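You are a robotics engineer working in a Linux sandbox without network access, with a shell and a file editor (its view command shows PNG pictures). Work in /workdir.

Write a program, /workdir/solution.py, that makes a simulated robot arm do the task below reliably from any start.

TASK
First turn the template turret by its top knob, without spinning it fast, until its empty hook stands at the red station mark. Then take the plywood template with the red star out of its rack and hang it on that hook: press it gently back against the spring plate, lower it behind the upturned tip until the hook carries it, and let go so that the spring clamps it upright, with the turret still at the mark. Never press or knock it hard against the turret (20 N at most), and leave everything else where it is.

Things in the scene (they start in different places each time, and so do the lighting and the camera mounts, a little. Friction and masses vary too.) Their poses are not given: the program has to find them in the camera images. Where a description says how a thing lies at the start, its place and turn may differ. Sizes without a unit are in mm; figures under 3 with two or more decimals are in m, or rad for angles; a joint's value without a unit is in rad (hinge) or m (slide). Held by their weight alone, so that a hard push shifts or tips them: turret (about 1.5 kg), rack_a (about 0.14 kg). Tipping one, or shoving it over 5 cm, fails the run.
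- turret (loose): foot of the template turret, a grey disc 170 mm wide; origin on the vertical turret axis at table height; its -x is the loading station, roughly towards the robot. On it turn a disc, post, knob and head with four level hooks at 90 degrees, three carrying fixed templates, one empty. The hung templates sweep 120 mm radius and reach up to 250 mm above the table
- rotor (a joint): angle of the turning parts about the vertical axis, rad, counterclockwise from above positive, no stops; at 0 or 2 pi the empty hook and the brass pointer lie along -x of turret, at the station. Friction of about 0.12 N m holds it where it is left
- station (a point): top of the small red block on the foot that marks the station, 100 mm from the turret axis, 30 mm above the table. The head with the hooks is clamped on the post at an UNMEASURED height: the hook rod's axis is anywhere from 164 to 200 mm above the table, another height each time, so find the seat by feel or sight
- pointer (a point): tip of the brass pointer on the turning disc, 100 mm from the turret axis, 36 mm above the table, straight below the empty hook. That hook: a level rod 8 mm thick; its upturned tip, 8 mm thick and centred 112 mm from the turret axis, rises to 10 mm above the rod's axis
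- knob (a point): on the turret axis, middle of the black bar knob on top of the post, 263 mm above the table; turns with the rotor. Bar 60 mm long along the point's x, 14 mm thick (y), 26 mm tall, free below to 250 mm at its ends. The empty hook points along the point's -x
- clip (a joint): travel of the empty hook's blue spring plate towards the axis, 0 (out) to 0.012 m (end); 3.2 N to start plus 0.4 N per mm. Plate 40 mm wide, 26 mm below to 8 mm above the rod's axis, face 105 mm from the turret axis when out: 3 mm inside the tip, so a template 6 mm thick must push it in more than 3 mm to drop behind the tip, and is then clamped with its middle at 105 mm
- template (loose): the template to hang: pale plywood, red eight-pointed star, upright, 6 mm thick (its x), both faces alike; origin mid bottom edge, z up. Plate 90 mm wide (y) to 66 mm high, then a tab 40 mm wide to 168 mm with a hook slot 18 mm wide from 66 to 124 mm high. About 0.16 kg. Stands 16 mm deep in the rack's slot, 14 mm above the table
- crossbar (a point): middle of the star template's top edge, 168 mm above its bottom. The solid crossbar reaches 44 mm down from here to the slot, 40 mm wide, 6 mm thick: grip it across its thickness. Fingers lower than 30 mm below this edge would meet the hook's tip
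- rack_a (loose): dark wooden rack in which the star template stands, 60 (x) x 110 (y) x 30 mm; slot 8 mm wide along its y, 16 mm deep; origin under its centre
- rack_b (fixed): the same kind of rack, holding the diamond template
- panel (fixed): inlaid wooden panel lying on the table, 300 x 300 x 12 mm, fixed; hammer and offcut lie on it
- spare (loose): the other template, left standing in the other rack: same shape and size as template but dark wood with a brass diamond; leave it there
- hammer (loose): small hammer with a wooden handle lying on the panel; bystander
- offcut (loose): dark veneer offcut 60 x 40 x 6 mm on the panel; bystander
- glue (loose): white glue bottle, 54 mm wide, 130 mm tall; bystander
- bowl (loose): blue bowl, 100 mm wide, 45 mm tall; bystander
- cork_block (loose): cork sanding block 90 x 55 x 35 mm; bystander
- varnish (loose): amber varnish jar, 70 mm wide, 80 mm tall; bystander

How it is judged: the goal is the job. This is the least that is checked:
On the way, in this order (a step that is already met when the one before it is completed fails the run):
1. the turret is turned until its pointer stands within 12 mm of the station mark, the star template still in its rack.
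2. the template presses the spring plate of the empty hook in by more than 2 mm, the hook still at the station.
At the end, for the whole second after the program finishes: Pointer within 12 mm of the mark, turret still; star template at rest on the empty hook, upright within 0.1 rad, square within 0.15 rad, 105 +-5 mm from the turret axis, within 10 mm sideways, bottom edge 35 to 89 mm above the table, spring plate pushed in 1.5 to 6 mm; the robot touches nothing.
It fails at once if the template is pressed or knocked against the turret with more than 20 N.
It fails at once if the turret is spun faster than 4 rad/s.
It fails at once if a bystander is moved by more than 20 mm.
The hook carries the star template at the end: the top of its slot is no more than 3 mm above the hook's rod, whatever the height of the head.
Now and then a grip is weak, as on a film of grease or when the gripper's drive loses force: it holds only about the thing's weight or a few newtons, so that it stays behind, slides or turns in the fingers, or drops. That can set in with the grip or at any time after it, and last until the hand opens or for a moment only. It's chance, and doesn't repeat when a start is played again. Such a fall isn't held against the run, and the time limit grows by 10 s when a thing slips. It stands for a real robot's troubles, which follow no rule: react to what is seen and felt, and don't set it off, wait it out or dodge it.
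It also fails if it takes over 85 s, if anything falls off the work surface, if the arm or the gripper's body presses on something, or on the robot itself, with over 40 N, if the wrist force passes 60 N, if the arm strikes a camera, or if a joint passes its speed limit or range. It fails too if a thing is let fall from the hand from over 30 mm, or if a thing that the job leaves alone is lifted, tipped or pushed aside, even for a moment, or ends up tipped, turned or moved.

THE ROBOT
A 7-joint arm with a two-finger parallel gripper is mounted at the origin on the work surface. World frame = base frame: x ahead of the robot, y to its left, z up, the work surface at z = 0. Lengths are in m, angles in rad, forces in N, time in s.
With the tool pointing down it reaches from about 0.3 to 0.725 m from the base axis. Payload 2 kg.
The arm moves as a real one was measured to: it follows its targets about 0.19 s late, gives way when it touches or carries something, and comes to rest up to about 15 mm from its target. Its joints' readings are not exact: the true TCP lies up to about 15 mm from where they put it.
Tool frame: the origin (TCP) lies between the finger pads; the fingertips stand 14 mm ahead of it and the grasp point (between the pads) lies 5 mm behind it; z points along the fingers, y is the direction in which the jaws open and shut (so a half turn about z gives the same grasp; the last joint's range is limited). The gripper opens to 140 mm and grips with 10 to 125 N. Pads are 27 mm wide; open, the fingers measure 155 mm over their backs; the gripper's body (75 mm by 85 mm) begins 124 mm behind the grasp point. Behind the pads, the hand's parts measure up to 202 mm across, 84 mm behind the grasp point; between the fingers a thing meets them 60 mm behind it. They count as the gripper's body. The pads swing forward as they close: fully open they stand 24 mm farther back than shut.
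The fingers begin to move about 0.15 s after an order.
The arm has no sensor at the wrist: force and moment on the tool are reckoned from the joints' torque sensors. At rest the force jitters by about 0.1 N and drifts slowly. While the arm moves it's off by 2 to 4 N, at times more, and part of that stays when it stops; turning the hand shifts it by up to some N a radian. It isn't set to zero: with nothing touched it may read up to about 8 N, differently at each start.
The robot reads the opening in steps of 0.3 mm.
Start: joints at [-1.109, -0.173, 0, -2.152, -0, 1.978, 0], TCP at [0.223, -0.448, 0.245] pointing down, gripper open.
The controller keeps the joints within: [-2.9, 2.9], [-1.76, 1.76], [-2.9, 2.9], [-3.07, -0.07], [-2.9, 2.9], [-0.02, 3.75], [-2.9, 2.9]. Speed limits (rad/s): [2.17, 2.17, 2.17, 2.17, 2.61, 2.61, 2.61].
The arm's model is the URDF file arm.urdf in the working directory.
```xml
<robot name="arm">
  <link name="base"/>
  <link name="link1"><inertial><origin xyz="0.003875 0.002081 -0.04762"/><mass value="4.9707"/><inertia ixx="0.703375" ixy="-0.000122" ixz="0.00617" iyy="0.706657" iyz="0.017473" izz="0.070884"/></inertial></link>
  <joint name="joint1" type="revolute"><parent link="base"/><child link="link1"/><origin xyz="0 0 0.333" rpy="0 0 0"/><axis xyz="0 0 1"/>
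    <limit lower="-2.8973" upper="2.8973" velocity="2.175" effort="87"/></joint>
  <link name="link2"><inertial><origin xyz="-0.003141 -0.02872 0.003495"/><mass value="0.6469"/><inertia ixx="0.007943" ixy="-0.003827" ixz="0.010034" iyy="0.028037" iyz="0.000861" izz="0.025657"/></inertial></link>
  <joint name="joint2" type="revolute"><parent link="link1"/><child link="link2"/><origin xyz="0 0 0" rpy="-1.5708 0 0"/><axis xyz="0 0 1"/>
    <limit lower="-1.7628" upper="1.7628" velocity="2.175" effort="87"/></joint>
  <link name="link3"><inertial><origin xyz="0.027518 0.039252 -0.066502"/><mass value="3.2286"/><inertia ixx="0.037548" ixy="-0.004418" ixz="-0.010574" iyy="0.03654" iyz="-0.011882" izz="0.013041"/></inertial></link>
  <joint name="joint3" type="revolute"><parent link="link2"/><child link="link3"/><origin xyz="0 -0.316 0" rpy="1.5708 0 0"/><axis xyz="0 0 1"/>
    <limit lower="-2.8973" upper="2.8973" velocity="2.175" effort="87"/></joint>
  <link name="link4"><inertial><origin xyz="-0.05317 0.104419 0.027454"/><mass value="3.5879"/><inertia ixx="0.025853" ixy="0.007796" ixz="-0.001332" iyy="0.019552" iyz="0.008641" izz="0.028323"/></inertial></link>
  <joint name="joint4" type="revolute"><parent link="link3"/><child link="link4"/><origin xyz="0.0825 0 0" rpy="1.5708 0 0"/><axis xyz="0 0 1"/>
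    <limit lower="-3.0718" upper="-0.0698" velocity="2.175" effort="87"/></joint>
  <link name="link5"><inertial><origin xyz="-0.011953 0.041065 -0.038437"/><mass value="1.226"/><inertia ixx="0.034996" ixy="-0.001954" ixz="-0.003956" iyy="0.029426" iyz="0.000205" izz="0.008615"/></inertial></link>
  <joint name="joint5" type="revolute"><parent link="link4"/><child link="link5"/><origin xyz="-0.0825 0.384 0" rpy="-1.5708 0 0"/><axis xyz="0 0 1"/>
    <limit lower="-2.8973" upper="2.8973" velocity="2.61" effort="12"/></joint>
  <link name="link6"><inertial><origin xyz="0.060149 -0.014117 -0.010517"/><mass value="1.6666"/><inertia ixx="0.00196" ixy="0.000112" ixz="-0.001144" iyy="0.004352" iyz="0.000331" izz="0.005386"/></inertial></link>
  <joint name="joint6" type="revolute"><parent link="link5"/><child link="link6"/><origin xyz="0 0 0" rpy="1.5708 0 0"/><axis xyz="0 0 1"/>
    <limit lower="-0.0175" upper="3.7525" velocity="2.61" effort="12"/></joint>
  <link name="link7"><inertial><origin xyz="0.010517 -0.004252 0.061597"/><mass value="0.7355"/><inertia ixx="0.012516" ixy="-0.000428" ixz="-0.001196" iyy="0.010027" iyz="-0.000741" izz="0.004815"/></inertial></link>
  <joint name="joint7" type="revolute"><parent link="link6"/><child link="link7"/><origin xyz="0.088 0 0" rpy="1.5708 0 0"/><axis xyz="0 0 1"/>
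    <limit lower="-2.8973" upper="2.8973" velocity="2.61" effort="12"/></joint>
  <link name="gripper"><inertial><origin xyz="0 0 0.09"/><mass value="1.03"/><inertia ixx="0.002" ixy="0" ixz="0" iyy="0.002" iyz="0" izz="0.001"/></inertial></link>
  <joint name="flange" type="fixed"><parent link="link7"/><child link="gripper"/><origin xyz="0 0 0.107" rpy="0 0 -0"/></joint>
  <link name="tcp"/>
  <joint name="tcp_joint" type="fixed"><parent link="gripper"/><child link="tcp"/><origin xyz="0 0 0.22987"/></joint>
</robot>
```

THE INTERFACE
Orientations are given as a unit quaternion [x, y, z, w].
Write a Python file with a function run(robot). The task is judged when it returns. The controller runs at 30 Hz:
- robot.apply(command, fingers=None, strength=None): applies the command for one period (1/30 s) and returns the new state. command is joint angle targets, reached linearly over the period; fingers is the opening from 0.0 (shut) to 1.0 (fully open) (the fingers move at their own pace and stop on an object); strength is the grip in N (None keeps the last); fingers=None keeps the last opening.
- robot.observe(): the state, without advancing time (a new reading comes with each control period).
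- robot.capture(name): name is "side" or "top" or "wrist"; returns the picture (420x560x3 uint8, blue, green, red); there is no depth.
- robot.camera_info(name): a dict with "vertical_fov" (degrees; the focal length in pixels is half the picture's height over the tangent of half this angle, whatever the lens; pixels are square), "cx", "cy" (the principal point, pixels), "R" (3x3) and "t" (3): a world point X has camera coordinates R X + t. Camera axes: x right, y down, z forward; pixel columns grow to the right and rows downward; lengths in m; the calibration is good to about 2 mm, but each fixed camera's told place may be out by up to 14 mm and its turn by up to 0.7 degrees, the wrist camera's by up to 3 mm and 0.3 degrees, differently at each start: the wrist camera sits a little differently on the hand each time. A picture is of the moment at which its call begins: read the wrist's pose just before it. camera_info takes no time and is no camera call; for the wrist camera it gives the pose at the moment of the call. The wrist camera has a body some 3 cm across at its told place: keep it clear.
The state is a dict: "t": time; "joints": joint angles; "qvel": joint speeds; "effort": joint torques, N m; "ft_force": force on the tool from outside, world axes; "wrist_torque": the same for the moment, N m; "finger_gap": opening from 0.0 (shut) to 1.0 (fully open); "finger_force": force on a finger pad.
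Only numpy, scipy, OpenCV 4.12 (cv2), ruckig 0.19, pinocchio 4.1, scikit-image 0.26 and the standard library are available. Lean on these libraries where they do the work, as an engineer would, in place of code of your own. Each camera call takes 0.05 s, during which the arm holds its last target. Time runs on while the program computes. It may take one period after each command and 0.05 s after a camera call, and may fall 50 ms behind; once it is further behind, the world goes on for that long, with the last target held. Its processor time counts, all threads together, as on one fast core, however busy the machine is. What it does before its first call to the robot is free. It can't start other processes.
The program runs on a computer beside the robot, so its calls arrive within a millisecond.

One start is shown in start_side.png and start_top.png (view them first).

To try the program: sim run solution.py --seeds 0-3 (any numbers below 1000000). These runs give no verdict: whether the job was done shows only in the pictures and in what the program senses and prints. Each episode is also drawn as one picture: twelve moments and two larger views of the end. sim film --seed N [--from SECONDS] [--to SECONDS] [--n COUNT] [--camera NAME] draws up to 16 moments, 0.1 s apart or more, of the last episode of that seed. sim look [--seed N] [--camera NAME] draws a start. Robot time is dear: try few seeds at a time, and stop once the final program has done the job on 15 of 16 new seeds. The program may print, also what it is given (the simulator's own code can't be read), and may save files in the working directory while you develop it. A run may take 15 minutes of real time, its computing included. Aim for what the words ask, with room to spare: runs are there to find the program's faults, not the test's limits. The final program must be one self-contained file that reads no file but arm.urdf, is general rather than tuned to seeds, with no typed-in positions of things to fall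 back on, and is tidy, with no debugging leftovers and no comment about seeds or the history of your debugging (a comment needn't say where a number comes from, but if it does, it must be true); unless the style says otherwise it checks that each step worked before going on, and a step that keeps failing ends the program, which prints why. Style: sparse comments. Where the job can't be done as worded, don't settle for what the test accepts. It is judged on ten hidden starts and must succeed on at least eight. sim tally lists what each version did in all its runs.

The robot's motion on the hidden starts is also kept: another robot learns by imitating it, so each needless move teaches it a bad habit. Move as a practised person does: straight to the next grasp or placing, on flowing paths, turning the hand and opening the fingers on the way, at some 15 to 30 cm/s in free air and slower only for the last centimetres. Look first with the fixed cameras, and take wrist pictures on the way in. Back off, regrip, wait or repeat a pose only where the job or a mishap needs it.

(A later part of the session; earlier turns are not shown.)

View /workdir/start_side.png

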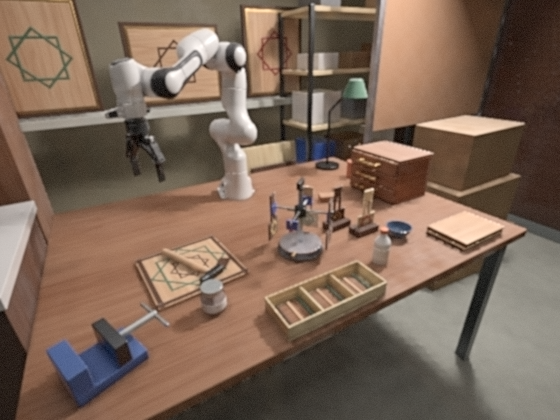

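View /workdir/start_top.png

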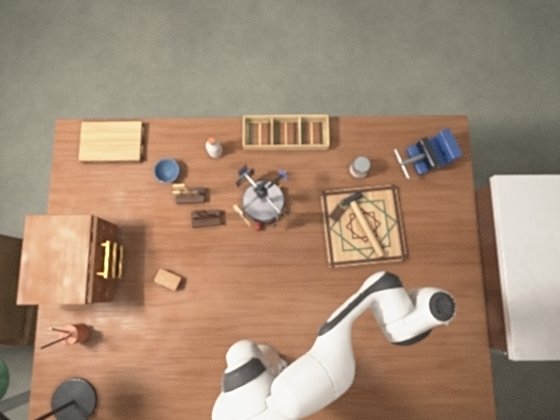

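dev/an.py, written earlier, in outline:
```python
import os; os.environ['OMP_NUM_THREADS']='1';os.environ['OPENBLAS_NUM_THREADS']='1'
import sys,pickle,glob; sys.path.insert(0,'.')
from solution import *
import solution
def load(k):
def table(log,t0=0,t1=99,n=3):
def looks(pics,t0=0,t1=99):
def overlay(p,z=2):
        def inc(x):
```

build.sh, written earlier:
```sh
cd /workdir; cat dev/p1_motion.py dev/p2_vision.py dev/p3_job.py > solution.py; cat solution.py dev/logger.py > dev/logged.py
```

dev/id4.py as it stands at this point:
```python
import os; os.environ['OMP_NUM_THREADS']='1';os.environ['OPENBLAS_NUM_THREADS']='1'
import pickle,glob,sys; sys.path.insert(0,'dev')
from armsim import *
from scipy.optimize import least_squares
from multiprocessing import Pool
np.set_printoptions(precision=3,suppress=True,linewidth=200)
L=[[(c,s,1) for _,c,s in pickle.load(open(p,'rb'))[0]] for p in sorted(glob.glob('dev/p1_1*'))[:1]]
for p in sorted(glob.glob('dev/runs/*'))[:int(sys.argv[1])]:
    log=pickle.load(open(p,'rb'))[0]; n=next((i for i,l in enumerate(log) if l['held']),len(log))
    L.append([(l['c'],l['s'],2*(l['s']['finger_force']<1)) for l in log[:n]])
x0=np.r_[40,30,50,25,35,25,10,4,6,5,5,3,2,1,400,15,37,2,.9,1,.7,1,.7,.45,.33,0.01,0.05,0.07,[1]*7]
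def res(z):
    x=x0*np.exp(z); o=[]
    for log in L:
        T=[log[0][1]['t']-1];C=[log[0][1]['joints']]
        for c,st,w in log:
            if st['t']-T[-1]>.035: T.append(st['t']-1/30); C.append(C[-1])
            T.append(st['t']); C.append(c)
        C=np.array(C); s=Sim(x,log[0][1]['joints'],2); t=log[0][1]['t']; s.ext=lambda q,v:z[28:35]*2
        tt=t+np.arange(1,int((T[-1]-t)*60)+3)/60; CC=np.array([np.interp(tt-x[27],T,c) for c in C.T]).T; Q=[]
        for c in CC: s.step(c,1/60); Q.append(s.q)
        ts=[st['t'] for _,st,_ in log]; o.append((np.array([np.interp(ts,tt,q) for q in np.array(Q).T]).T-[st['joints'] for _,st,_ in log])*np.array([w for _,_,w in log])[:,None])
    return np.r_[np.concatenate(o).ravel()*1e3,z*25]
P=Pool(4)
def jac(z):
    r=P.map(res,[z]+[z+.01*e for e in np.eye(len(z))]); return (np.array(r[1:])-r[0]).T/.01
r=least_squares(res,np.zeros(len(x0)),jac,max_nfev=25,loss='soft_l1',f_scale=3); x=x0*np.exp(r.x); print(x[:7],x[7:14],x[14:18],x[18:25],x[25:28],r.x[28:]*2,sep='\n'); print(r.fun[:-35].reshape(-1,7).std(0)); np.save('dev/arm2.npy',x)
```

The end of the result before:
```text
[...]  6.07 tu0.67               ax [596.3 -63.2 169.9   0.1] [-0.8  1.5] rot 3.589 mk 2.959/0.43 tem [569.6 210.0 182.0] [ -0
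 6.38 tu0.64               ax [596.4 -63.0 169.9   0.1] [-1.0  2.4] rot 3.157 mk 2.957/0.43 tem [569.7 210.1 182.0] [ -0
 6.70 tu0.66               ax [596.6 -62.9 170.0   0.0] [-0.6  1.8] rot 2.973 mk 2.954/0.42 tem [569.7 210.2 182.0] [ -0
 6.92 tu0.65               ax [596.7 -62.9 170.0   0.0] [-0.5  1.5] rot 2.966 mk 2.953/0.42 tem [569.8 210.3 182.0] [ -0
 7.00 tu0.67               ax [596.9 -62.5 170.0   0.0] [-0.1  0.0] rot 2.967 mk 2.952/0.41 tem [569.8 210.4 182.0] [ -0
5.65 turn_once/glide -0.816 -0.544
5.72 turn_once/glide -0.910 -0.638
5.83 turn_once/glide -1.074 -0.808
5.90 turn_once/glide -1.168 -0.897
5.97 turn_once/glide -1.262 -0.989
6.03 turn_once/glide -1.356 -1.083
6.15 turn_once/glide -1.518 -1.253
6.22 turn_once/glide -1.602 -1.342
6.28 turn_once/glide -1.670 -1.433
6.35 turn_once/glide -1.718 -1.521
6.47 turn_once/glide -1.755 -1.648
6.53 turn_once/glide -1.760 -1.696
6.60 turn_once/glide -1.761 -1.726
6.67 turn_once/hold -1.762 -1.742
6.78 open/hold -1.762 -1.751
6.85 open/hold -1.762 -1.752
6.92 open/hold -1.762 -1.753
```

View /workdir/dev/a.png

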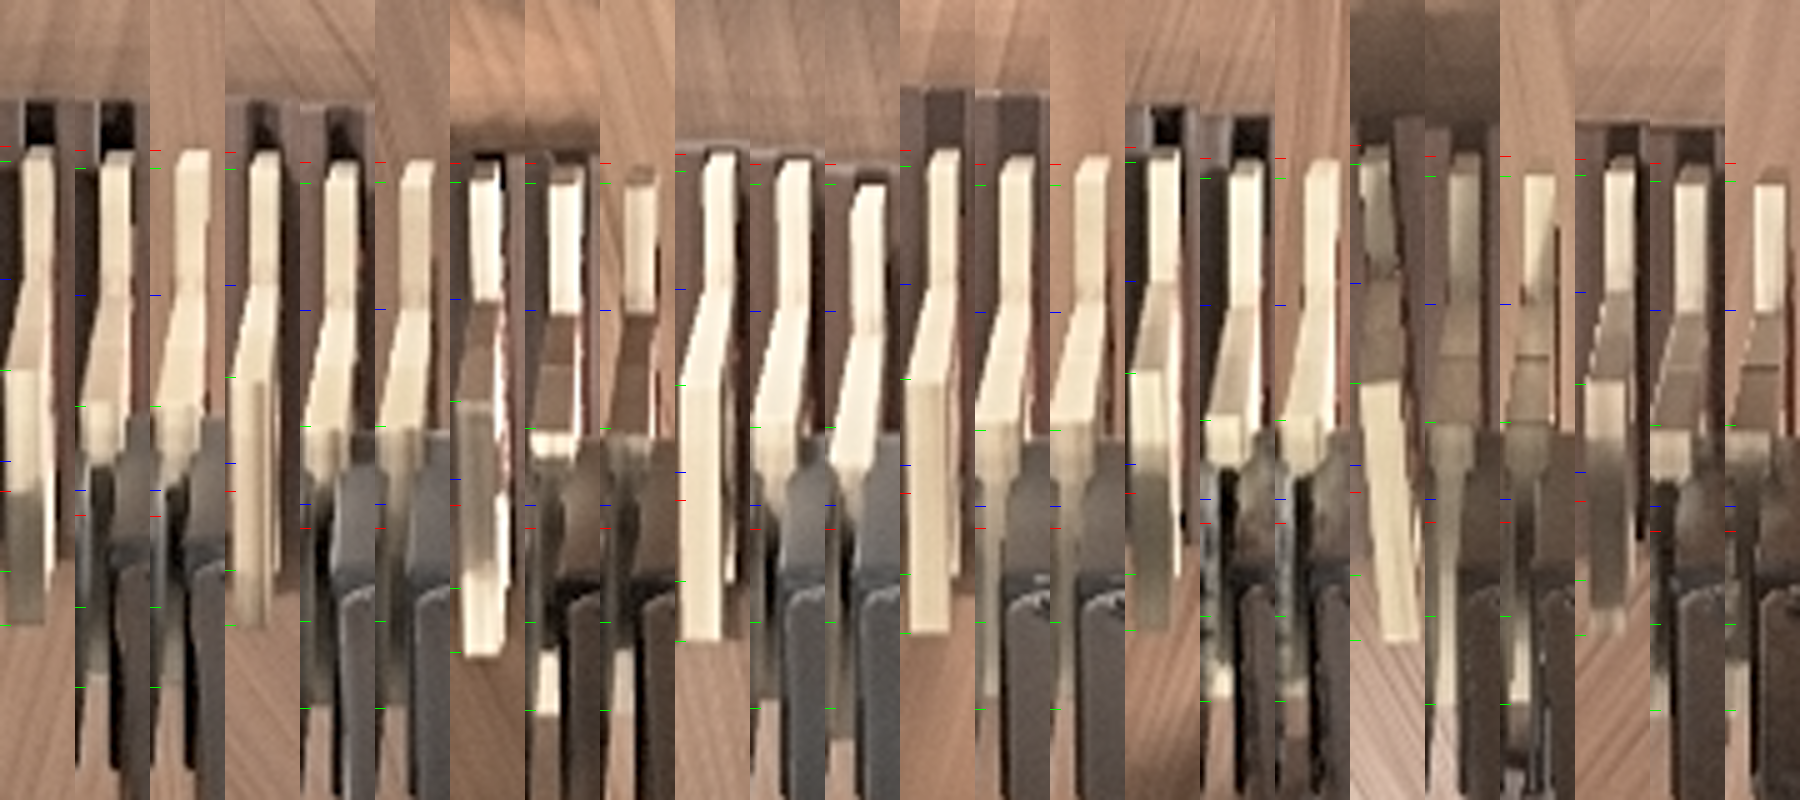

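```bash
cd /workdir; python - <<'E'
import sys; sys.path.insert(0,'dev')
from an import *
for f,a,b in (('dev/runs/1799223385876.pkl',13.9,15.3),('dev/runs/1799223412189.pkl',11.5,12.8)):
  log,pics,_=load(f); T=np.array([l['s']['t'] for l in log]); R=np.array([l['ref'] for l in log])
  for l in log[::2]:
    t=l['s']['t']
    if a<t<b: due=np.array([np.interp(t-.09,T,c) for c in R.T]); print('%.2f'%t,(due-l['s']['joints'])*1e3,(l['c']-l['ref'])*1e3,l['s']['qvel']*1e2)
E
sed -i 's/sorted(glob.glob(.dev\/runs\/\*.))\[:int(sys.argv\[1\])\]/sorted(glob.glob("dev\/runs\/*"))[-int(sys.argv[1]):]/; s/\[:1\]\]$/[:0]]/' dev/id4.py; python - <<'E'
s=open('/workdir/dev/id4.py').read()
s=s.replace("n=next((i for i,l in enumerate(log) if l['held']),len(log))","n=next(i for i,l in enumerate(log) if l['load'][0]!=0)")
s=s.replace("2*(l['s']['finger_force']<1))","(l['s']['finger_force']<1 or l['held'])*1.+1e-3*l['held'])")
s=s.replace("s.ext=lambda q,v:z[28:35]*2","th=next(st['t'] for _,st,w in log if w>1)+.3-t; s.ext=lambda q,v:z[28:35]*2-(1.6*pin.computeFrameJacobian(m,d,q,F,pin.LOCAL_WORLD_ALIGNED)[2] if s.t>th else 0)")
open('/workdir/dev/id4.py','w').write(s)
E
time python dev/id4.py 4
```

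```text
13.94 [ 5.1  1.0  0.4 -0.7 -1.7  4.0  1.6] [-69.7 -12.3  18.1  -7.9  -6.8  18.4 -71.6] [-56.6  -8.9   0.1  -9.1  -0.0   0.1 -60.8]
14.06 [-5.1  2.7  0.3  0.8 -1.7  3.9 -8.5] [-59.1  47.6  20.2  58.9  -7.8  -2.9 -58.9] [-58.0   4.3   0.0   4.3  -0.3   0.4 -63.4]
14.12 [ 4.0  3.9  0.3  2.1 -1.7  3.8  0.8] [-45.9  63.1  22.1  78.5  -9.2 -15.2 -42.8] [-50.0  11.8   0.4  12.0   0.2  -0.0 -52.2]
14.19 [ 7.3  3.5  0.4  1.5 -1.8  3.3  4.3] [-26.9  76.0  20.7  98.6 -10.4 -32.4 -22.2] [-40.6  21.9   0.3  23.2  -0.1   0.1 -42.3]
14.31 [ 4.7  8.5  0.4  6.3 -2.0  0.6  1.4] [-16.8  70.7  19.3  97.9 -12.1 -38.1 -10.1] [-17.9  36.0   0.5  38.8   0.0   0.4 -17.9]
14.38 [ 5.6  1.3  0.2 -1.2 -2.1 -0.6  2.3] [-13.5  55.3  18.3  83.8 -13.0 -37.8  -6.1] [-7.3 37.8  1.3 40.6 -0.0 -1.8 -6.8]
14.49 [-0.9  0.7 -0.4 -0.7 -2.4 -1.3 -4.5] [-10.4  37.6  13.9  64.4 -13.3 -34.3  -5.6] [ 0.0 30.2  1.9 32.2  0.0 -3.3 -0.1]
14.56 [-2.5 -5.6 -1.4 -6.8 -2.6 -0.5 -6.0] [ -8.8  32.3  10.7  57.9 -13.5 -32.4  -6.4] [-0.1 22.4  1.7 23.6 -0.1 -3.1 -0.0]
14.62 [-3.7 -7.6 -1.6 -8.1 -2.7 -0.1 -7.1] [ -7.3  29.2   7.7  54.1 -13.6 -31.0  -7.4] [-0.1 16.3 -0.1 17.2 -0.2 -2.5  0.1]
14.74 [-3.9 -3.7 -1.2 -3.1 -2.8 -0.5 -7.7] [ -7.3  28.0   6.7  52.9 -14.0 -30.3  -8.6] [-1.7 10.6 -0.0 12.4 -0.1 -2.0 -1.3]
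14.81 [-3.0 -3.7 -1.2 -3.5 -2.9 -0.2 -7.0] [ -6.5  27.9   5.7  52.8 -14.3 -30.2  -9.0] [-1.9  9.0  0.0 11.6  0.0 -1.9 -1.9]
14.93 [-1.7  2.4 -1.2  1.9 -3.0 -0.6 -5.7] [ -4.4  29.0   4.2  54.3 -15.1 -28.2  -8.7] [-1.3  9.9 -0.1 13.1  0.0 -2.1 -1.8]
14.99 [-1.2  2.1 -1.3  0.9 -3.0 -0.4 -5.0] [ -3.2  34.5   3.0  61.9 -16.4  -3.4  -8.4] [-0.7 10.1  0.1 12.7 -0.0 -1.2 -1.1]
15.06 [-1.2  1.7 -1.3 -0.6 -2.9 -1.1 -4.7] [ -2.0  28.1   2.0  54.5 -17.2   2.7  -8.1] [ 0.1 11.6  0.1 14.5 -0.3 -5.4 -1.3]
15.18 [-1.5  1.6 -1.4 -0.8 -2.3 -0.7 -4.6] [ -2.0  22.5   1.5  45.9 -16.6   8.2  -7.8] [ 0.0  6.7  0.0  8.5 -0.2 -2.8 -0.3]
15.24 [-1.6  0.6 -1.5 -2.2 -2.2  0.9 -4.6] [ -2.1  19.1   1.1  38.7 -16.6  17.8  -8.1] [ 0.1  3.1  0.0  4.1 -0.1 -2.1  0.1]
11.57 [-6.4 -1.2  0.2 -0.7  0.7  0.5 -6.4] [-62.0 -42.3  18.0 -42.9  11.0  32.8 -22.7] [-56.0 -30.8  -0.9 -35.5  -0.4   5.0 -13.0]
11.63 [ 3.1  5.2  0.3  6.2  0.7 -0.2 -2.5] [-52.7  -8.7  21.7 -11.7  10.0  29.1 -20.0] [-50.8 -19.8   0.2 -24.0   0.2   4.9 -16.5]
11.70 [ 7.0  7.0  0.7  8.0  0.6 -0.6  0.1] [-34.7  63.9  21.3  63.0   9.2  10.3 -16.6] [-43.6  -5.0   0.1  -8.8  -0.1   4.6 -14.2]
11.82 [ 4.9 11.5  0.7 10.9  0.4 -0.3  1.4] [-20.9  74.5  19.3  78.4   7.9   4.2 -14.5] [-23.3  22.7   1.8  19.5  -0.0   4.6  -8.0]
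11.88 [ 7.2  6.5  0.0  6.7  0.4 -1.5  2.3] [-15.2  63.6  17.0  73.3   6.9  -2.7 -13.7] [-11.0  32.3   2.0  29.5  -0.0   2.7  -3.3]
12.00 [-0.4  4.6 -0.4  4.8  0.2 -0.4 -1.2] [-10.9  43.1  12.3  58.3   6.3 -11.8 -13.3] [-0.0 34.0  1.1 32.9  0.1  0.3 -0.1]
12.07 [-2.6 -4.1 -0.9 -3.2  0.2 -0.2 -2.1] [-10.0  36.0  10.4  52.1   6.1 -13.8 -13.9] [-0.0 27.8  1.3 26.1 -0.0 -0.1  0.2]
12.13 [-4.3 -8.6 -0.8 -6.9  0.1 -0.2 -2.8] [ -9.2  31.5   8.2  48.2   6.1 -15.6 -14.6] [-0.3 20.9 -0.1 19.4 -0.2 -0.2 -0.2]
12.25 [-5.1 -7.6 -0.3 -4.5  0.0 -0.6 -3.8] [ -9.7  28.8   7.4  47.0   6.2 -18.2 -16.2] [-1.8 12.7 -0.1 12.5 -0.0 -0.1  0.0]
12.32 [-4.4 -8.4 -0.2 -5.2  0.0 -0.9 -4.1] [ -9.4  27.9   6.8  47.1   6.2 -20.2 -16.8] [-1.8 10.0  0.1 10.8  0.0 -0.1 -0.2]
12.43 [-3.2 -2.0 -0.2  0.4 -0.0 -1.8 -4.0] [ -8.6  27.3   6.2  48.2   6.0 -23.5 -17.1] [-1.5  9.2 -0.1 11.3 -0.0  0.1 -1.0]
12.50 [-2.6 -1.5 -0.2  0.1 -0.0 -2.3 -3.6] [ -8.1  32.4   5.5  56.4   4.6  -4.2 -16.3] [-1.1  8.9 -0.0 10.7 -0.1 -0.0 -0.9]
12.57 [-2.3 -0.8 -0.2 -0.4 -0.0 -2.9 -3.4] [ -7.3  27.5   4.8  52.5   3.8   3.4 -15.2] [-0.6 10.6 -0.1 14.6 -0.1 -0.2 -0.4]
12.68 [-2.4 -0.1 -0.2 -0.2 -0.1 -2.9 -3.5] [ -6.8  20.8   4.3  44.5   3.4   8.4 -15.1] [-0.5  8.2  0.1  8.7  0.0 -1.4 -0.2]
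12.75 [-2.3 -1.4 -0.2 -1.6 -0.1 -2.1 -3.4] [ -6.4  16.9   3.8  39.2   3.2  11.6 -15.2] [ 0.0  4.3 -0.0  5.0 -0.1 -1.6 -0.1]
[49.745 28.296 50.562 24.354 26.191 26.343 10.006]
[6.192 7.118 5.037 5.948 2.745 2.486 1.192]
[410.02   14.502  35.209   1.879]
[0.765 1.155 0.585 0.932 0.824 0.643 0.389]
[0.008 0.024 0.082]
[-0.153  1.009 -0.066 -0.555  0.004 -0.055 -0.02 ]
[1.065 1.448 0.728 3.501 1.824 1.822 0.812]

real	0m57.076s
user	3m1.839s
sys	0m0.259s
```

```bash
cd /workdir && cat dev/p1_motion.py dev/p2_vision.py
```

```bash
cd /workdir && cat dev/p3_job.py; cat dev/logger.py dev/build.sh
```

```bash
cd /workdir && cat dev/replay.py dev/an.py dev/sm.py dev/tune.py dev/armsim.py dev/tt.py dev/sk.py; ls -la dev/runs; sim tally
```

```text
"""Turn the template turret to its station mark, then hang the star template on the empty hook.

The top camera gives a first fix. From then on one Kalman filter fits the outlines of the parts to wrist
pictures taken on the move, and so estimates the things' poses together with the errors of the joint
readings and of the camera mount.
"""
from collections import Counter, deque

import cv2
import numpy as np
import pinocchio as pin
from scipy.interpolate import BSpline
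from scipy.ndimage import gaussian_filter1d, median_filter
from scipy.spatial.distance import cdist

DT = 1 / 30
UP = np.array([0.0, 0.0, 1.0])


class Failure(Exception):
    """A step cannot be done; the message says why."""


def wrap(angle, period=2 * np.pi):
    return (angle + period / 2) % period - period / 2


def heading(angle):
    return np.array([np.cos(angle), np.sin(angle), 0.0])


def frame(p=(0, 0, 0), yaw=0.0, lean=None):
    c, s = np.cos(yaw), np.sin(yaw)
    T = np.array([[c, -s, 0, p[0]], [s, c, 0, p[1]], [0, 0, 1, p[2]], [0, 0, 0, 1.0]])
    if lean is not None:
        T[:3, :3] = T[:3, :3] @ pin.exp3(np.asarray(lean, float))
    return T


def carry(T, points):
    return points @ T[:3, :3].T + T[:3, 3]


def yaw_of(T):
    return np.arctan2(T[1, 0], T[0, 0])


# ---------------------------------------------------------------- arm

MODEL = pin.buildModelFromUrdf("arm.urdf")
DATA = MODEL.createData()
TCP, FLANGE = MODEL.getFrameId("tcp"), MODEL.getFrameId("gripper")
DOWN = np.diag([1.0, -1.0, -1.0, 1.0])
STROKE = 0.140


def forward(q):
    pin.framesForwardKinematics(MODEL, DATA, q)
    return DATA.oMf[TCP].homogeneous


def jacobian(q, link=TCP):
    return pin.computeFrameJacobian(MODEL, DATA, q, link, pin.LOCAL_WORLD_ALIGNED)


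def inverse(pose, q):
    """Joints near q for the pose (x, y, z, yaw) with the tool pointing down and the elbow up."""
    goal = frame(pose[:3], pose[3]) @ DOWN
    for _ in range(3):
        T = forward(q)
        error = np.r_[goal[:3, 3] - T[:3, 3], pin.log3(goal[:3, :3] @ T[:3, :3].T), -q[2]]
        q = q + np.linalg.solve(np.vstack([jacobian(q), np.eye(7)[2]]), error)
    return q


def spline(points):
    """Dense samples of a path that rounds the corners between the given poses."""
    degree = min(2, len(points) - 1)
    knots = np.r_[np.zeros(degree), np.linspace(0, 1, len(points) - degree + 1), np.ones(degree)]
    return BSpline(knots, np.array(points, float), degree)(np.linspace(0, 1, 400))


def schedule(path, speed, first, last, spin=1.7, accel=0.9):
    """Poses one period apart along a path; first and last are (length, speed) of its slow ends."""
    step = np.diff(path, axis=0)
    ds = np.maximum(np.linalg.norm(step[:, :3], axis=1), np.abs(step[:, 3]) * speed / spin) + 1e-8
    s = np.r_[0, np.cumsum(ds)]
    bend = np.linalg.norm(np.diff(step[:, :3] / ds[:, None], axis=0), axis=1) / ds[1:]
    v = np.r_[0, np.minimum(speed, np.sqrt(accel / (bend + 1e-6))), 0]
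    for distance, (length, slow) in ((s, first), (s[-1] - s, last)):
        v = np.where(distance < length, np.minimum(v, slow), v)
    v = np.sqrt((v ** 2 + 2 * accel * np.abs(s[:, None] - s)).min(axis=1))
    t = np.r_[0, np.cumsum(2 * ds / (v[1:] + v[:-1]))]
    along = gaussian_filter1d(np.interp(np.arange(-3 * DT, t[-1] + 4 * DT, DT), t, s), 1.6, mode="nearest")
    return np.array([np.interp(along, s, column) for column in path.T]).T


class Arm:
    """Follows poses closely, although the arm is soft, late and held back by friction."""

    # Impedance and friction as fitted to recorded free motion.
    STIFFNESS = np.array([42.0, 27.0, 50.0, 24.5, 33.0, 25.5, 10.0]), np.repeat([410.0, 15.0], 3)
    DAMPING = np.array([5.2, 6.9, 5.3, 5.6, 3.0, 2.4, 1.25]), np.repeat([35.5, 2.0], 3)
    FRICTION = np.array([0.90, 1.05, 0.60, 1.00, 0.60, 0.62, 0.38])
    SAG = np.array([0, 0, -1.3, 0, 0, 0])
    LAG = 0.09
    SMOOTHING = 18.0
    GAIN, INTEGRAL = 0.3, 2.5

    def __init__(self, robot):
        self.robot = robot
        self.state = robot.observe()
        self.q = self.state["joints"].copy()
        self.qdot = np.zeros(7)
        self.aim = self.q.copy()
        self.bias = np.zeros(7)
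        self.trim = np.zeros(7)
        self.past = deque([(self.time, self.q)], maxlen=10)
        self.forces = deque([self.state["ft_force"]], maxlen=4)
        self.firm = np.ones(7)
        self.load = np.zeros(6)
        self.behind = np.zeros(3)
        self.opening, self.strength = STROKE, 20.0
        T = forward(self.q)
        self.pose = np.r_[T[:3, 3], yaw_of(T)]

    @property
    def time(self):
        return self.state["t"]

    @property
    def gap(self):
        return self.state["finger_gap"] * STROKE

    @property
    def force(self):
        return np.mean(self.forces, axis=0)

    def tool(self):
        return forward(self.state["joints"] + self.bias)

    def error(self):
        """Wanted less measured position and yaw."""
        T = self.tool()
        return np.r_[self.pose[:3] - T[:3, 3], wrap(self.pose[3] - yaw_of(T))]

    def step(self, pose, clock):
        """One period towards the pose, which is the one planned for the time clock."""
        dt = max(clock - self.past[-1][0], DT / 2)
        self.pose = np.array(pose, float)
        self.aim = inverse(self.pose, self.aim)
        goal = np.clip(self.aim - self.bias, MODEL.lowerPositionLimit + 0.04, MODEL.upperPositionLimit - 0.04)
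        w = self.SMOOTHING
        qddot = (w * w * (goal - self.q - dt * self.qdot) - 2 * w * self.qdot) / (1 + w * dt) ** 2
        self.qdot = np.clip(self.qdot + dt * qddot, -1.9, 1.9)
        self.q = self.q + dt * self.qdot
        self.past.append((clock, self.q))
        times, history = map(np.array, zip(*self.past))
        due = np.array([np.interp(self.time - self.LAG, times, column) for column in history.T])
        self.behind = jacobian(self.q)[:3] @ (due - self.state["joints"])
        error = (due - self.state["joints"]) * self.firm
        drift = self.INTEGRAL * np.clip(error, -0.015, 0.015) / (1 + np.sum(self.qdot ** 2) / 0.2 ** 2)
        self.trim = np.clip(self.trim + dt * drift, -0.06, 0.06)
        self.trim *= 1 - 0.2 * (1 - self.firm)

        J = jacobian(self.q, FLANGE)
        K, D = (np.diag(joint) + J.T @ (tool[:, None] * J) for joint, tool in (self.STIFFNESS, self.DAMPING))
        torque = D @ self.qdot + 0.7 * pin.crba(MODEL, DATA, self.q) @ qddot
        torque -= jacobian(self.q).T @ (self.load + self.SAG)
        torque += 0.9 * self.FRICTION * np.tanh((self.qdot + 3.0 * error) / 0.012)
        command = self.q + np.linalg.solve(K, torque) + self.GAIN * error + self.trim
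        self.state = self.robot.apply(command, self.opening / STROKE, self.strength)
        self.forces.append(self.state["ft_force"])


# ---------------------------------------------------------------- pictures

class View:
    def __init__(self, image, info):
        self.image = image.astype(np.float32)
        self.focal = image.shape[0] / 2 / np.tan(np.radians(info["vertical_fov"]) / 2)
        self.centre = np.array([info["cx"], info["cy"]])
        self.from_world = np.eye(4)
        self.from_world[:3, :3], self.from_world[:3, 3] = info["R"], info["t"]

    def pixels(self, points):
        """Pixels of points given in the camera's own frame."""
        return self.centre + self.focal * points[..., :2] / np.maximum(points[..., 2:], 1e-3)

    def within(self, uv, margin):
        return ((uv > margin) & (uv < np.array(self.image.shape[1::-1]) - margin)).all(axis=-1)

    def colours(self, uv, method=cv2.INTER_LINEAR):
        grid = uv.astype(np.float32).reshape(len(uv), -1, 2)
        found = cv2.remap(self.image, grid, None, method, borderMode=cv2.BORDER_REPLICATE)
        return found.reshape(*uv.shape[:-1], 3)

    def log_colours(self, points):
        """Logarithms of blue, green and red at world points."""
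        return np.moveaxis(np.log(self.colours(self.pixels(carry(self.from_world, points))) + 8), -1, 0)


def take(robot, name):
    info = robot.camera_info(name)
    return View(robot.capture(name), info)


def lattice(*axes):
    return np.stack(np.meshgrid(*axes, indexing="ij"), axis=-1)


def spun(points, angles):
    """The points turned about z by each of the angles."""
    flat = (points[..., 0] + 1j * points[..., 1]).ravel() * np.exp(1j * np.asarray(angles))[:, None]
    return np.stack([flat.real, flat.imag, np.broadcast_to(points[..., 2].ravel(), flat.shape)], axis=-1)


def peak(score):
    return np.unravel_index(np.argmax(score), score.shape)


# ---------------------------------------------------------------- first fix from the top camera

CELL = 0.004
TABLE = lattice(np.arange(0.22, 0.84, CELL), np.arange(-0.56, 0.56, CELL), [0.03])[:, :, 0]
REACHABLE = np.abs(np.hypot(TABLE[..., 0], TABLE[..., 1]) - 0.54) < 0.24
BEARINGS = np.arange(0, 2 * np.pi, np.pi / 180)
CROSSBAR_HEIGHT = 0.182


def average(feature, footprint):
    return cv2.filter2D(feature.astype(np.float32), -1, footprint / footprint.sum())


def find_turret(view):
    """The turret's axis and the bearing of its empty hook."""
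    b, g, r = view.log_colours(TABLE)
    grey = np.exp(-((r - b) / 0.2) ** 2)
    radius = np.linalg.norm(lattice(*[np.arange(-27, 28) * CELL] * 2), axis=-1)
    score = (average(grey, radius < 0.083) - average(grey, np.abs(radius - 0.096) < 0.012)) * REACHABLE
    if score.max() < 0.3:
        raise Failure("the top camera shows no turret")
    axes = TABLE[peak(score)] * [1, 1, 0] + lattice(*[np.arange(-2, 3) * CELL] * 2, [0.0]).reshape(-1, 3)
    angles = BEARINGS[::2]

    def around(x, y, z):
        return view.log_colours(axes[:, None, None] + spun(lattice(x, y, z), angles))

    def quarter(score, k):
        return np.roll(score, k * len(angles) // 4, axis=1)

    b, g, r = around([0.101], [-0.014, -0.005, 0.005, 0.014], [0.185])
    plate = np.clip(b - r + 0.2, 0, 0.6).mean(axis=-1)
    b, g, r = around(np.linspace(0.038, 0.086, 5), [0.0], [0.185])
    sleeve = -r.mean(axis=-1)
    b, g, r = around([0.088, 0.096], [-0.004, 0.0, 0.004], [0.036])
    pointer = np.clip(2 * g - r - b, 0, 0.4).max(axis=-1)
    # Opposite the empty hook hangs a pale template, beside it two dark ones.
    g = around([0.099, 0.105, 0.111], [-0.036, -0.026, 0.026, 0.036], [0.125])[1].reshape(*plate.shape, 3, 4)
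    pale, dark = g.max(axis=2).mean(axis=-1), g.min(axis=2).mean(axis=-1)
    hung = quarter(pale, 2) + dark - quarter(dark, 1) - quarter(dark, 3)
    score = 0.5 * sum(quarter(plate, k) for k in range(4)) + plate + sleeve + 4 * pointer + 0.7 * hung
    i, j = peak(score)
    return axes[i], angles[j]


def find_racks(view, axis):
    """Poses (x, y, yaw) of the rack with the pale template and of the other one."""
    colours = view.log_colours(TABLE)
    table = np.array([cv2.resize(median_filter(c[::8, ::8], 9), c.shape[::-1]) for c in colours])
    b, g, r = colours - table
    # A rack is darker and greyer than the table; a shadow is only darker.
    dark = np.clip(-r, 0, 0.55) * (colours[2] - colours[0] > 0.1)
    wood = np.clip(np.minimum(dark, 2 * (b - r) + 0.25), 0, 0.45)
    clutter = np.clip(np.maximum(0.5 * np.abs(r), 3 * np.abs(r - b)), 0, 0.45)
    pale = []
    for z in (0.080, CROSSBAR_HEIGHT):
        b, g, r = view.log_colours(TABLE * [1, 1, 0] + z * UP) - table
        pale.append(np.clip(np.minimum(g + 0.25, 4 * (g - r) + 0.15), 0, 0.6) * (b - g < 0.25))
    yaws = np.arange(-np.pi / 2, np.pi / 2, np.pi / 20)
    star, spare = [], []
    for cells in np.abs(spun(lattice(*[np.arange(-19, 20) * CELL] * 2, [0.0]), -yaws)):
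        x, y = cells[:, :2].T.reshape(2, 39, 39)
        outside = np.maximum(x - 0.030, y - 0.055)
        around = average(clutter, np.abs(outside - 0.009) < 0.005)
        edges = np.minimum(average(pale[0], (x < 0.003) & (np.abs(y - 0.033) < 0.011)),
                           average(pale[1], (x < 0.003) & (y < 0.019)))
        star.append(edges + np.minimum(2.5 * (average(wood, (outside < 0) & (x > 0.008)) - around), edges))
        spare.append(average((dark + wood) / 2, outside < 0) - around)
    free = REACHABLE & (np.linalg.norm(TABLE[..., :2] - axis[:2], axis=-1) > 0.16)
    poses = []
    for score in np.array([star, spare]):
        k, i, j = peak(score * free)
        if score[k, i, j] < 0.08:
            raise Failure("the top camera does not show both racks")
        free &= np.linalg.norm(TABLE - TABLE[i, j], axis=-1) > 0.075
        poses.append(np.r_[TABLE[i, j, :2], yaws[k]])
    return poses


# ---------------------------------------------------------------- shapes, in mm

# Weights of blue, green and red that rise on entering a part.
DARK = (-0.35, -0.35, -0.35)
BLUE = (1.2, 0.0, -1.2)
STEEL = (1.0, 0.0, 0.0)
BRASS = (-1.5, 2.0, -0.3)
PALE = (0.0, 1.0, 0.0)


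class Box:
    """With a colour its outline (or only its top face's) is fitted; without one it only hides things."""

    def __init__(self, body, x, y, z, colour=None, top_only=False, spacing=3.0):
        self.body, self.colour = body, colour
        self.corners = np.sort(np.array([x, y, z], float)).T / 1000
        low, high = self.corners
        rows = []
        for a in range(3):
            i, j = (a + 1) % 3, (a + 2) % 3
            count = max(8 if top_only else 2, int((high[a] - low[a]) * 1000 / spacing))
            for u, v in np.ndindex(2, 2):
                if top_only and not ((i == 2 and u) or (j == 2 and v)):
                    continue
                for position in np.linspace(low[a], high[a], count + 2)[1:-1]:
                    point = np.roll([position, self.corners[u, i], self.corners[v, j]], a)
                    inward = ((low + high) / 2 - point) * (1 - np.eye(3)[a]) * [1, 1, not top_only]
                    rows.append((np.array([point, np.eye(3)[a], inward]), (3 * u + i, 3 * v + j)))
        self.edges, self.faces = map(np.array, zip(*rows))
        self.top_only = top_only

    def outline(self, eye):
        """Rows of point, tangent and inward direction."""
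        seen = np.r_[eye < self.corners[0], eye > self.corners[1]][self.faces]
        return self.edges[(seen[:, 0] != seen[:, 1]) | self.top_only]

    def hides(self, eye, points):
        a, b = (self.corners - eye)[:, None] / (points - eye + 1e-12)
        enter, leave = np.minimum(a, b).max(axis=1), np.maximum(a, b).min(axis=1)
        return (enter < leave) & (enter < 0.995) & (leave > 0)


class Rod(Box):
    def __init__(self, body, x, radius, colour=None):
        super().__init__(body, x, (-radius, radius), (-0.7 * radius, 0.7 * radius), colour)
        self.radius = radius / 1000
        self.line = np.arange(x[0] + 2, x[1] - 1, 5.0)[:, None] * [0.001, 0, 0]

    def outline(self, eye):
        side = np.array([0, -eye[2], eye[1]]) / np.hypot(eye[1], eye[2])
        return np.array([(p + self.radius * s, (1, 0, 0), -s) for s in (side, -side) for p in self.line])


class Disc:
    def __init__(self, body, radius, z, colour=None):
        self.body, self.colour, self.radius, self.z = body, colour, radius / 1000, z / 1000
        self.edges = spun(np.array([(self.radius, 0, self.z), (0, 1, 0), (-1, 0, 0)]), BEARINGS[::4])

    def outline(self, eye):
        return self.edges

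    def hides(self, eye, points):
        t = (self.z - eye[2]) / (points[:, 2] - eye[2])
        hit = eye + t[:, None] * (points - eye)
        return (t < 0.995) & (np.hypot(hit[:, 0], hit[:, 1]) < self.radius)


def hook_parts(body):
    return [Rod(body, (22, 98), 4), Box(body, (97.2, 102), (-20, 20), (-26, 8), BLUE),
            Box(body, (102, 108), (-20, 20), (-54, 48)), Box(body, (102, 108), (-45, 45), (-120, -54))]


def finger_parts(body):
    """One finger; its origin is at the middle of the pad's front edge, y points away from the other finger."""
    return [Box(body, (-14.5, 14.5), (0, 9), (-70, 1)), Box(body, (-19, 19), (1, 30), (-150, -50)),
            Box(body, (-16, 16), (25, 150), (-150, -55))]


TURRET = [Disc("rotor", 77.4, 35, STEEL), Box("rotor", (77, 99), (-3, 3), (34, 38), BRASS),
          Box("rotor", (-29, 29), (-6, 6), (250, 276), DARK), Box("rotor", (-9, 9), (-9, 9), (35, 249)),
          Disc("rotor", 19, 249), Disc("hook0", 23, 16), Disc("hook0", 23, -16),
          Rod("hook0", (30, 94), 6.25, DARK), Box("clip", (100.2, 105), (-20, 20), (-26, 8), BLUE, spacing=2),
          Box("hook0", (105, 116), (-4, 4), (-4, 10)),
          *hook_parts("hook1"), *hook_parts("hook2"), *hook_parts("hook3")]
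TEMPLATE = [Box("template", (-3, 3), (-20, 20), (-44, 0), PALE, top_only=True, spacing=1.5),
            *(Box("template", (-3, 3), (20 * s, 45 * s), (-168, -102), PALE, top_only=True, spacing=1.5)
              for s in (1, -1)),
            *(Box("template", (-3, 3), (9 * s, 20 * s), (-168, -44)) for s in (1, -1))]
FINGERS = finger_parts("left") + finger_parts("right")
PADS = [Box(body, (-12.7, 13.5), (0, 7.5), (-30, 0), DARK) for body in ("left", "right")]
MARK_FACE = lattice([0.092, 0.100, 0.108], [0.0], [0.030])
PLATE_TOPS = spun(lattice([0.1008], np.linspace(-0.018, 0.018, 8), [0.008]), np.arange(4) * np.pi / 2)


def fingertip_lead(gap):
    """How far the fingertips stand ahead of the TCP; the pads swing on links 0.1 m long."""
    return 0.014 - 0.1 + np.sqrt(0.1 ** 2 - (gap / 2 - 0.005) ** 2)


def edge_offsets(view, uv, normal, colour, reach):
    """Distance along each normal to the best edge within reach, and that edge's strength."""
    s = np.arange(-reach - 1, reach + 1.01, 0.5)
    across = normal[:, ::-1] * [1, -1]
    grid = uv[:, None, None] + np.array([-0.7, 0.7])[:, None, None] * across[:, None, None] \
        + s[:, None] * normal[:, None, None]
    profile = np.einsum("nksc,nc->ns", view.colours(grid, cv2.INTER_CUBIC), colour) / 2
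    slope = profile[:, 2:] - profile[:, :-2]
    before, at, after, s = slope[:, :-2], slope[:, 1:-1], slope[:, 2:], s[2:-2]
    at_peak = np.where((at >= after) & (at > before), at, 0)
    best = np.arange(len(uv)), np.argmax(at_peak * np.exp(-0.5 * (s / reach) ** 2), axis=1)
    a, b, c = before[best], at[best], after[best]
    return s[best[1]] + np.clip(0.25 * (a - c) / np.minimum(a - 2 * b + c, -1e-6), -0.5, 0.5), at_peak[best]


# ---------------------------------------------------------------- the filter

BIAS, MOUNT, AXIS, TILT, PLACE, LEAN = np.split(np.arange(22), [7, 13, 15, 17, 20])
TURN, ROTOR, HEAD, CLIP, SPREAD = range(22, 27)
# What can be fitted: its parts and the share of their visible outline that must be found.
THINGS = {"turret": (TURRET, 0.35), "template": (TEMPLATE, 0.42), "pads": (PADS, 0.25)}


class Scene:
    """Estimate of everything. The template's pose is that of its crossbar, in the hand's frame while held."""

    def __init__(self, top):
        axis, rotor = find_turret(top)
        self.rack, self.spare = find_racks(top, axis)
        self.x, self.P = np.zeros(27), np.zeros((27, 27))
        self.held, self.fits = False, Counter()
        self.reset(BIAS, 0, 0.012)
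        self.reset(MOUNT, 0, [0.0018] * 3 + [0.003] * 3)
        self.reset(AXIS, axis[:2], 0.004)
        self.reset(TILT, 0, 1e-4)
        self.reset([ROTOR, HEAD, CLIP, SPREAD], [rotor, 0.182, 0, 0], [0.06, 0.012, 1e-4, 0.001])
        self.reset(PLACE, [*self.rack[:2], CROSSBAR_HEIGHT], [0.007, 0.007, 3e-4])
        self.reset([*LEAN, TURN], [0, 0, self.rack[2]], [0.002, 0.004, 0.15])
        # The top camera's own error shifts both things alike.
        for together in zip(AXIS, PLACE):
            self.P[np.ix_(together, together)] += 0.014 ** 2

        self.red, self.red_weight = np.zeros(len(BEARINGS)), np.zeros(len(BEARINGS))
        self.note_red(top.log_colours(axis + spun(MARK_FACE, BEARINGS)), np.full((len(BEARINGS), 3), 0.1))

    def reset(self, index, value, sigma):
        self.x[index] = value
        self.P[index, :] = self.P[:, index] = 0
        self.loosen(index, sigma)

    def loosen(self, index, sigma):
        self.P[index, index] += np.square(sigma)

    def note_red(self, log_colours, weight):
        b, g, r = log_colours
        self.red += (np.clip(r - 2 * g + b, 0, 0.6) * weight).sum(axis=1)
        self.red_weight += weight.sum(axis=1)

    def mark(self):
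        """Bearing of the red mark from the axis and how red it is; while unseen, the bearing of the robot."""
        home = np.arctan2(*-self.x[AXIS][::-1])
        near = np.abs(wrap(BEARINGS - home)) < 1.2
        redness = self.red / (self.red_weight + 0.1)
        redness = gaussian_filter1d(redness - np.median(redness[near]), 2.0, mode="wrap") * near
        i = np.argmax(redness)
        if redness[i] < 0.08:
            return home, redness[i]
        offsets = np.arange(-6, 7)
        weight = np.maximum(redness.take(i + offsets, mode="wrap") - redness[i] / 2, 0)
        return BEARINGS[i] + np.radians(np.average(offsets, weights=weight)), redness[i]

    def template(self, tool, x=None):
        x = self.x if x is None else x
        T = frame(x[PLACE], x[TURN], [*x[LEAN], 0])
        return tool @ DOWN @ T if self.held else T

    def set_template(self, T, tool, held, place_sigma, angle_sigma):
        self.held = held
        T = np.linalg.inv(tool @ DOWN) @ T if held else T
        self.reset(PLACE, T[:3, 3], place_sigma)
        self.reset([*LEAN, TURN], [*pin.log3(frame(yaw=-yaw_of(T))[:3, :3] @ T[:3, :3])[:2], yaw_of(T)], angle_sigma)

    def bodies(self, x, joints, gap):
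        tool = forward(joints + x[BIAS])
        foot = frame([*x[AXIS], 0], lean=[*x[TILT], 0])
        bodies = {f"hook{k}": foot @ frame((0, 0, x[HEAD]), x[ROTOR] + k * np.pi / 2) for k in range(4)}
        pad = frame((0, gap / 2 + x[SPREAD], fingertip_lead(gap)))
        bodies.update(tool=tool, foot=foot, rotor=foot @ frame(yaw=x[ROTOR]),
                      clip=bodies["hook0"] @ frame((-x[CLIP], 0, 0)), template=self.template(tool, x),
                      left=tool @ pad, right=tool @ np.diag([1, -1, 1, 1]) @ pad)
        return bodies

    def catch_rotor(self, view, bodies):
        """Follow the blue plates if they show that the rotor is not where it was thought to be."""
        offsets = np.arange(-24, 25) * 0.03
        uv = view.pixels(carry(bodies["hook0"], spun(PLATE_TOPS, offsets)))
        b, _, r = np.moveaxis(np.log(view.colours(uv) + 8), -1, 0)
        blue = gaussian_filter1d((np.clip(b - r - 0.1, 0, 0.3) * view.within(uv, 1)).mean(axis=1), 1.0)
        if blue.max() > 0.05 and blue[len(offsets) // 2] < 0.7 * blue.max():
            self.reset([ROTOR], self.x[ROTOR] + offsets[np.argmax(blue)], 0.04)

    def update(self, view, state, things):
        """Fit the named things to a wrist picture; returns the names of those that were found."""
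        mount = view.from_world @ forward(state["joints"])

        def in_camera(x):
            bodies = self.bodies(x, state["joints"], state["finger_gap"] * STROKE)
            camera = frame(x[MOUNT[:3]], lean=x[MOUNT[3:]]) @ mount @ np.linalg.inv(bodies["tool"])
            return dict(zip(bodies, camera @ np.array(list(bodies.values()))))

        self.loosen(BIAS, 1.5e-4)
        if "turret" in things and self.fits["turret"]:
            self.catch_rotor(view, in_camera(self.x))
        return [name for name in things if self.fit(view, in_camera, name)]

    def fit(self, view, in_camera, name):
        parts, needed = THINGS[name]
        outline = Outline(view, in_camera, self.x, parts)
        if len(outline.uv) < 12:
            return False
        doubt = outline.doubt(self.P)
        if doubt > 6 and outline.share < 0.4:
            return False
        shift = 0
        if doubt > 3:
            index, step = (HEAD, 0.012) if name == "turret" else (TURN, 0.1)
            count = int(1.5 * np.sqrt(self.P[index, index]) / step + 0.9 * (name != "turret"))
            shift = outline.search(min(2.5 * doubt, 60), index, step * np.arange(-count, count + 1))
        x, P, found = outline.solve(self.x, self.P, shift)
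        if outline.distance(x) > 4:
            outline = Outline(view, in_camera, x, parts)
            x, P, found = outline.solve(self.x, self.P, 0)
        DEBUG[name] = found
        if found < needed:
            if outline.share > 0.5 and not self.held:
                self.doubt_more(name)
            return False
        self.x, self.P = x, P
        self.fits[name] += 1
        if self.fits[name] < 3:
            # An early fit from afar must not keep a better one from being found.
            self.doubt_more(name)
        if name == "turret":
            self.note_mark(view, in_camera(x))
        return True

    def doubt_more(self, name):
        if name == "turret":
            self.loosen([*AXIS, ROTOR, HEAD], [0.005, 0.005, 0.04, 0.008])
        elif name == "template":
            self.loosen([*PLACE[:2], TURN], [0.005, 0.005, 0.08])

    def note_mark(self, view, bodies):
        points = carry(bodies["foot"], spun(MARK_FACE, BEARINGS))
        uv = view.pixels(points)
        seen = view.within(uv, 2) & ~hidden(points.reshape(-1, 3), bodies).reshape(uv.shape[:2])
        self.note_red(np.moveaxis(np.log(view.colours(uv) + 8), -1, 0), seen * 1.0)


DEBUG = {}
def hidden(points, bodies, owners=None):
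    """Which of the points, given in the camera's frame, lie behind a part other than their own."""
    inverses = dict(zip(bodies, np.linalg.inv(np.array(list(bodies.values())))))
    local = {name: carry(T, points) for name, T in inverses.items()}
    result = np.zeros(len(points), bool)
    for part in TURRET + TEMPLATE + FINGERS:
        behind = part.hides(inverses[part.body][:3, 3], local[part.body])
        result |= behind if owners is None else behind & (owners != id(part))
    return result


class Outline:
    """The visible outline of some parts in one picture, linearised in the estimate x."""

    def __init__(self, view, in_camera, x, parts):
        self.view, self.x = view, x
        bodies = in_camera(x)
        rows = []
        for part in (p for p in parts if p.colour):
            edges = part.outline(np.linalg.inv(bodies[part.body])[:3, 3])
            rows.append([edges] + [np.repeat([label], len(edges), axis=0)
                                   for label in (list(bodies).index(part.body), id(part), part.colour)])
        edges, body, owner, colour = map(np.concatenate, zip(*rows))
        poses = np.array(list(bodies.values()))[body]
        point, tangent, inward = np.einsum("nij,nkj->kni", poses[:, :3, :3], edges)
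        point += poses[:, :3, 3]
        uv = view.pixels(point)
        normal = (view.pixels(point + 1e-3 * tangent) - uv)[:, ::-1] * [1, -1]
        normal *= np.sign(((view.pixels(point + 1e-3 * inward) - uv) * normal).sum(axis=1, keepdims=True))
        normal /= np.linalg.norm(normal, axis=1, keepdims=True) + 1e-12
        keep = view.within(uv, 5) & (parts is PADS or ~hidden(point, bodies, owner))
        self.share = keep.mean()
        self.uv, self.normal, self.colour = uv[keep], normal[keep], colour[keep]

        nudged = np.array([list(in_camera(x + step).values()) for step in 1e-6 * np.eye(len(x))])
        points = np.einsum("snij,nj->sni", nudged[:, body[keep], :3], np.c_[edges[keep, 0], np.ones(keep.sum())])
        self.J = np.moveaxis(view.pixels(points) - self.uv, 0, -1) / 1e-6
        self.H = np.einsum("ni,nis->ns", self.normal, self.J)

    def distance(self, x):
        return np.abs(self.J @ (x - self.x)).max()

    def doubt(self, P):
        """How many pixels the whole outline may be off."""
        J = self.J.mean(axis=0)
        return np.sqrt(np.trace(J @ P @ J.T))

    def search(self, reach, index, changes):
        """Pixel shifts that lay the outline on the picture best, also trying the changes to one unknown."""
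        small = cv2.pyrDown(self.view.image)
        reach = int(reach / 2) + 1
        size, border = 2 * reach + 1, reach + 12
        slopes = [cv2.Sobel(small, -1, *order, scale=1 / 8) for order in ((1, 0), (0, 1))]
        slopes = cv2.copyMakeBorder(np.concatenate(slopes, axis=-1), *[border] * 4, cv2.BORDER_CONSTANT)
        weights = (self.normal[:, :, None] * self.colour[:, None]).reshape(-1, 6).astype(np.float32)
        moves = np.clip(np.multiply.outer(changes, self.J[..., index]), -20, 20)
        scores = np.zeros((len(changes), size, size))
        for score, corners in zip(scores, np.round((self.uv + moves) / 2).astype(int) + border - reach):
            for (u, v), weight in zip(corners[::2], weights[::2]):
                score += np.clip(slopes[v:v + size, u:u + size] @ weight, -5, 14)
        k, v, u = peak(scores)
        return moves[k] + 2.0 * (np.array([u, v]) - reach)

    def solve(self, prior, P, shift):
        """Robust Kalman update; also returns the share of the outline that was found."""
        if len(self.uv) < 12:
            return prior, P, 0.0
        information = np.linalg.inv(P)
        for reach in (6, 4, 2.5, 2):
            miss, strength = edge_offsets(self.view, self.uv + shift, self.normal, self.colour, reach)
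            wanted = miss + (shift * self.normal).sum(axis=1) + self.H @ (self.x - prior)
            for _ in range(3):
                weight = np.clip(strength / 20, 0, 1) ** 2 / (1 + (miss / (0.45 * reach)) ** 2) ** 2
                posterior = np.linalg.inv(information + self.H.T @ (weight[:, None] * self.H))
                change = posterior @ self.H.T @ (weight * wanted)
                miss = wanted - self.H @ change
            shift = self.J @ (prior + change - self.x)
        return prior + change, (posterior + posterior.T) / 2, weight.mean()
```

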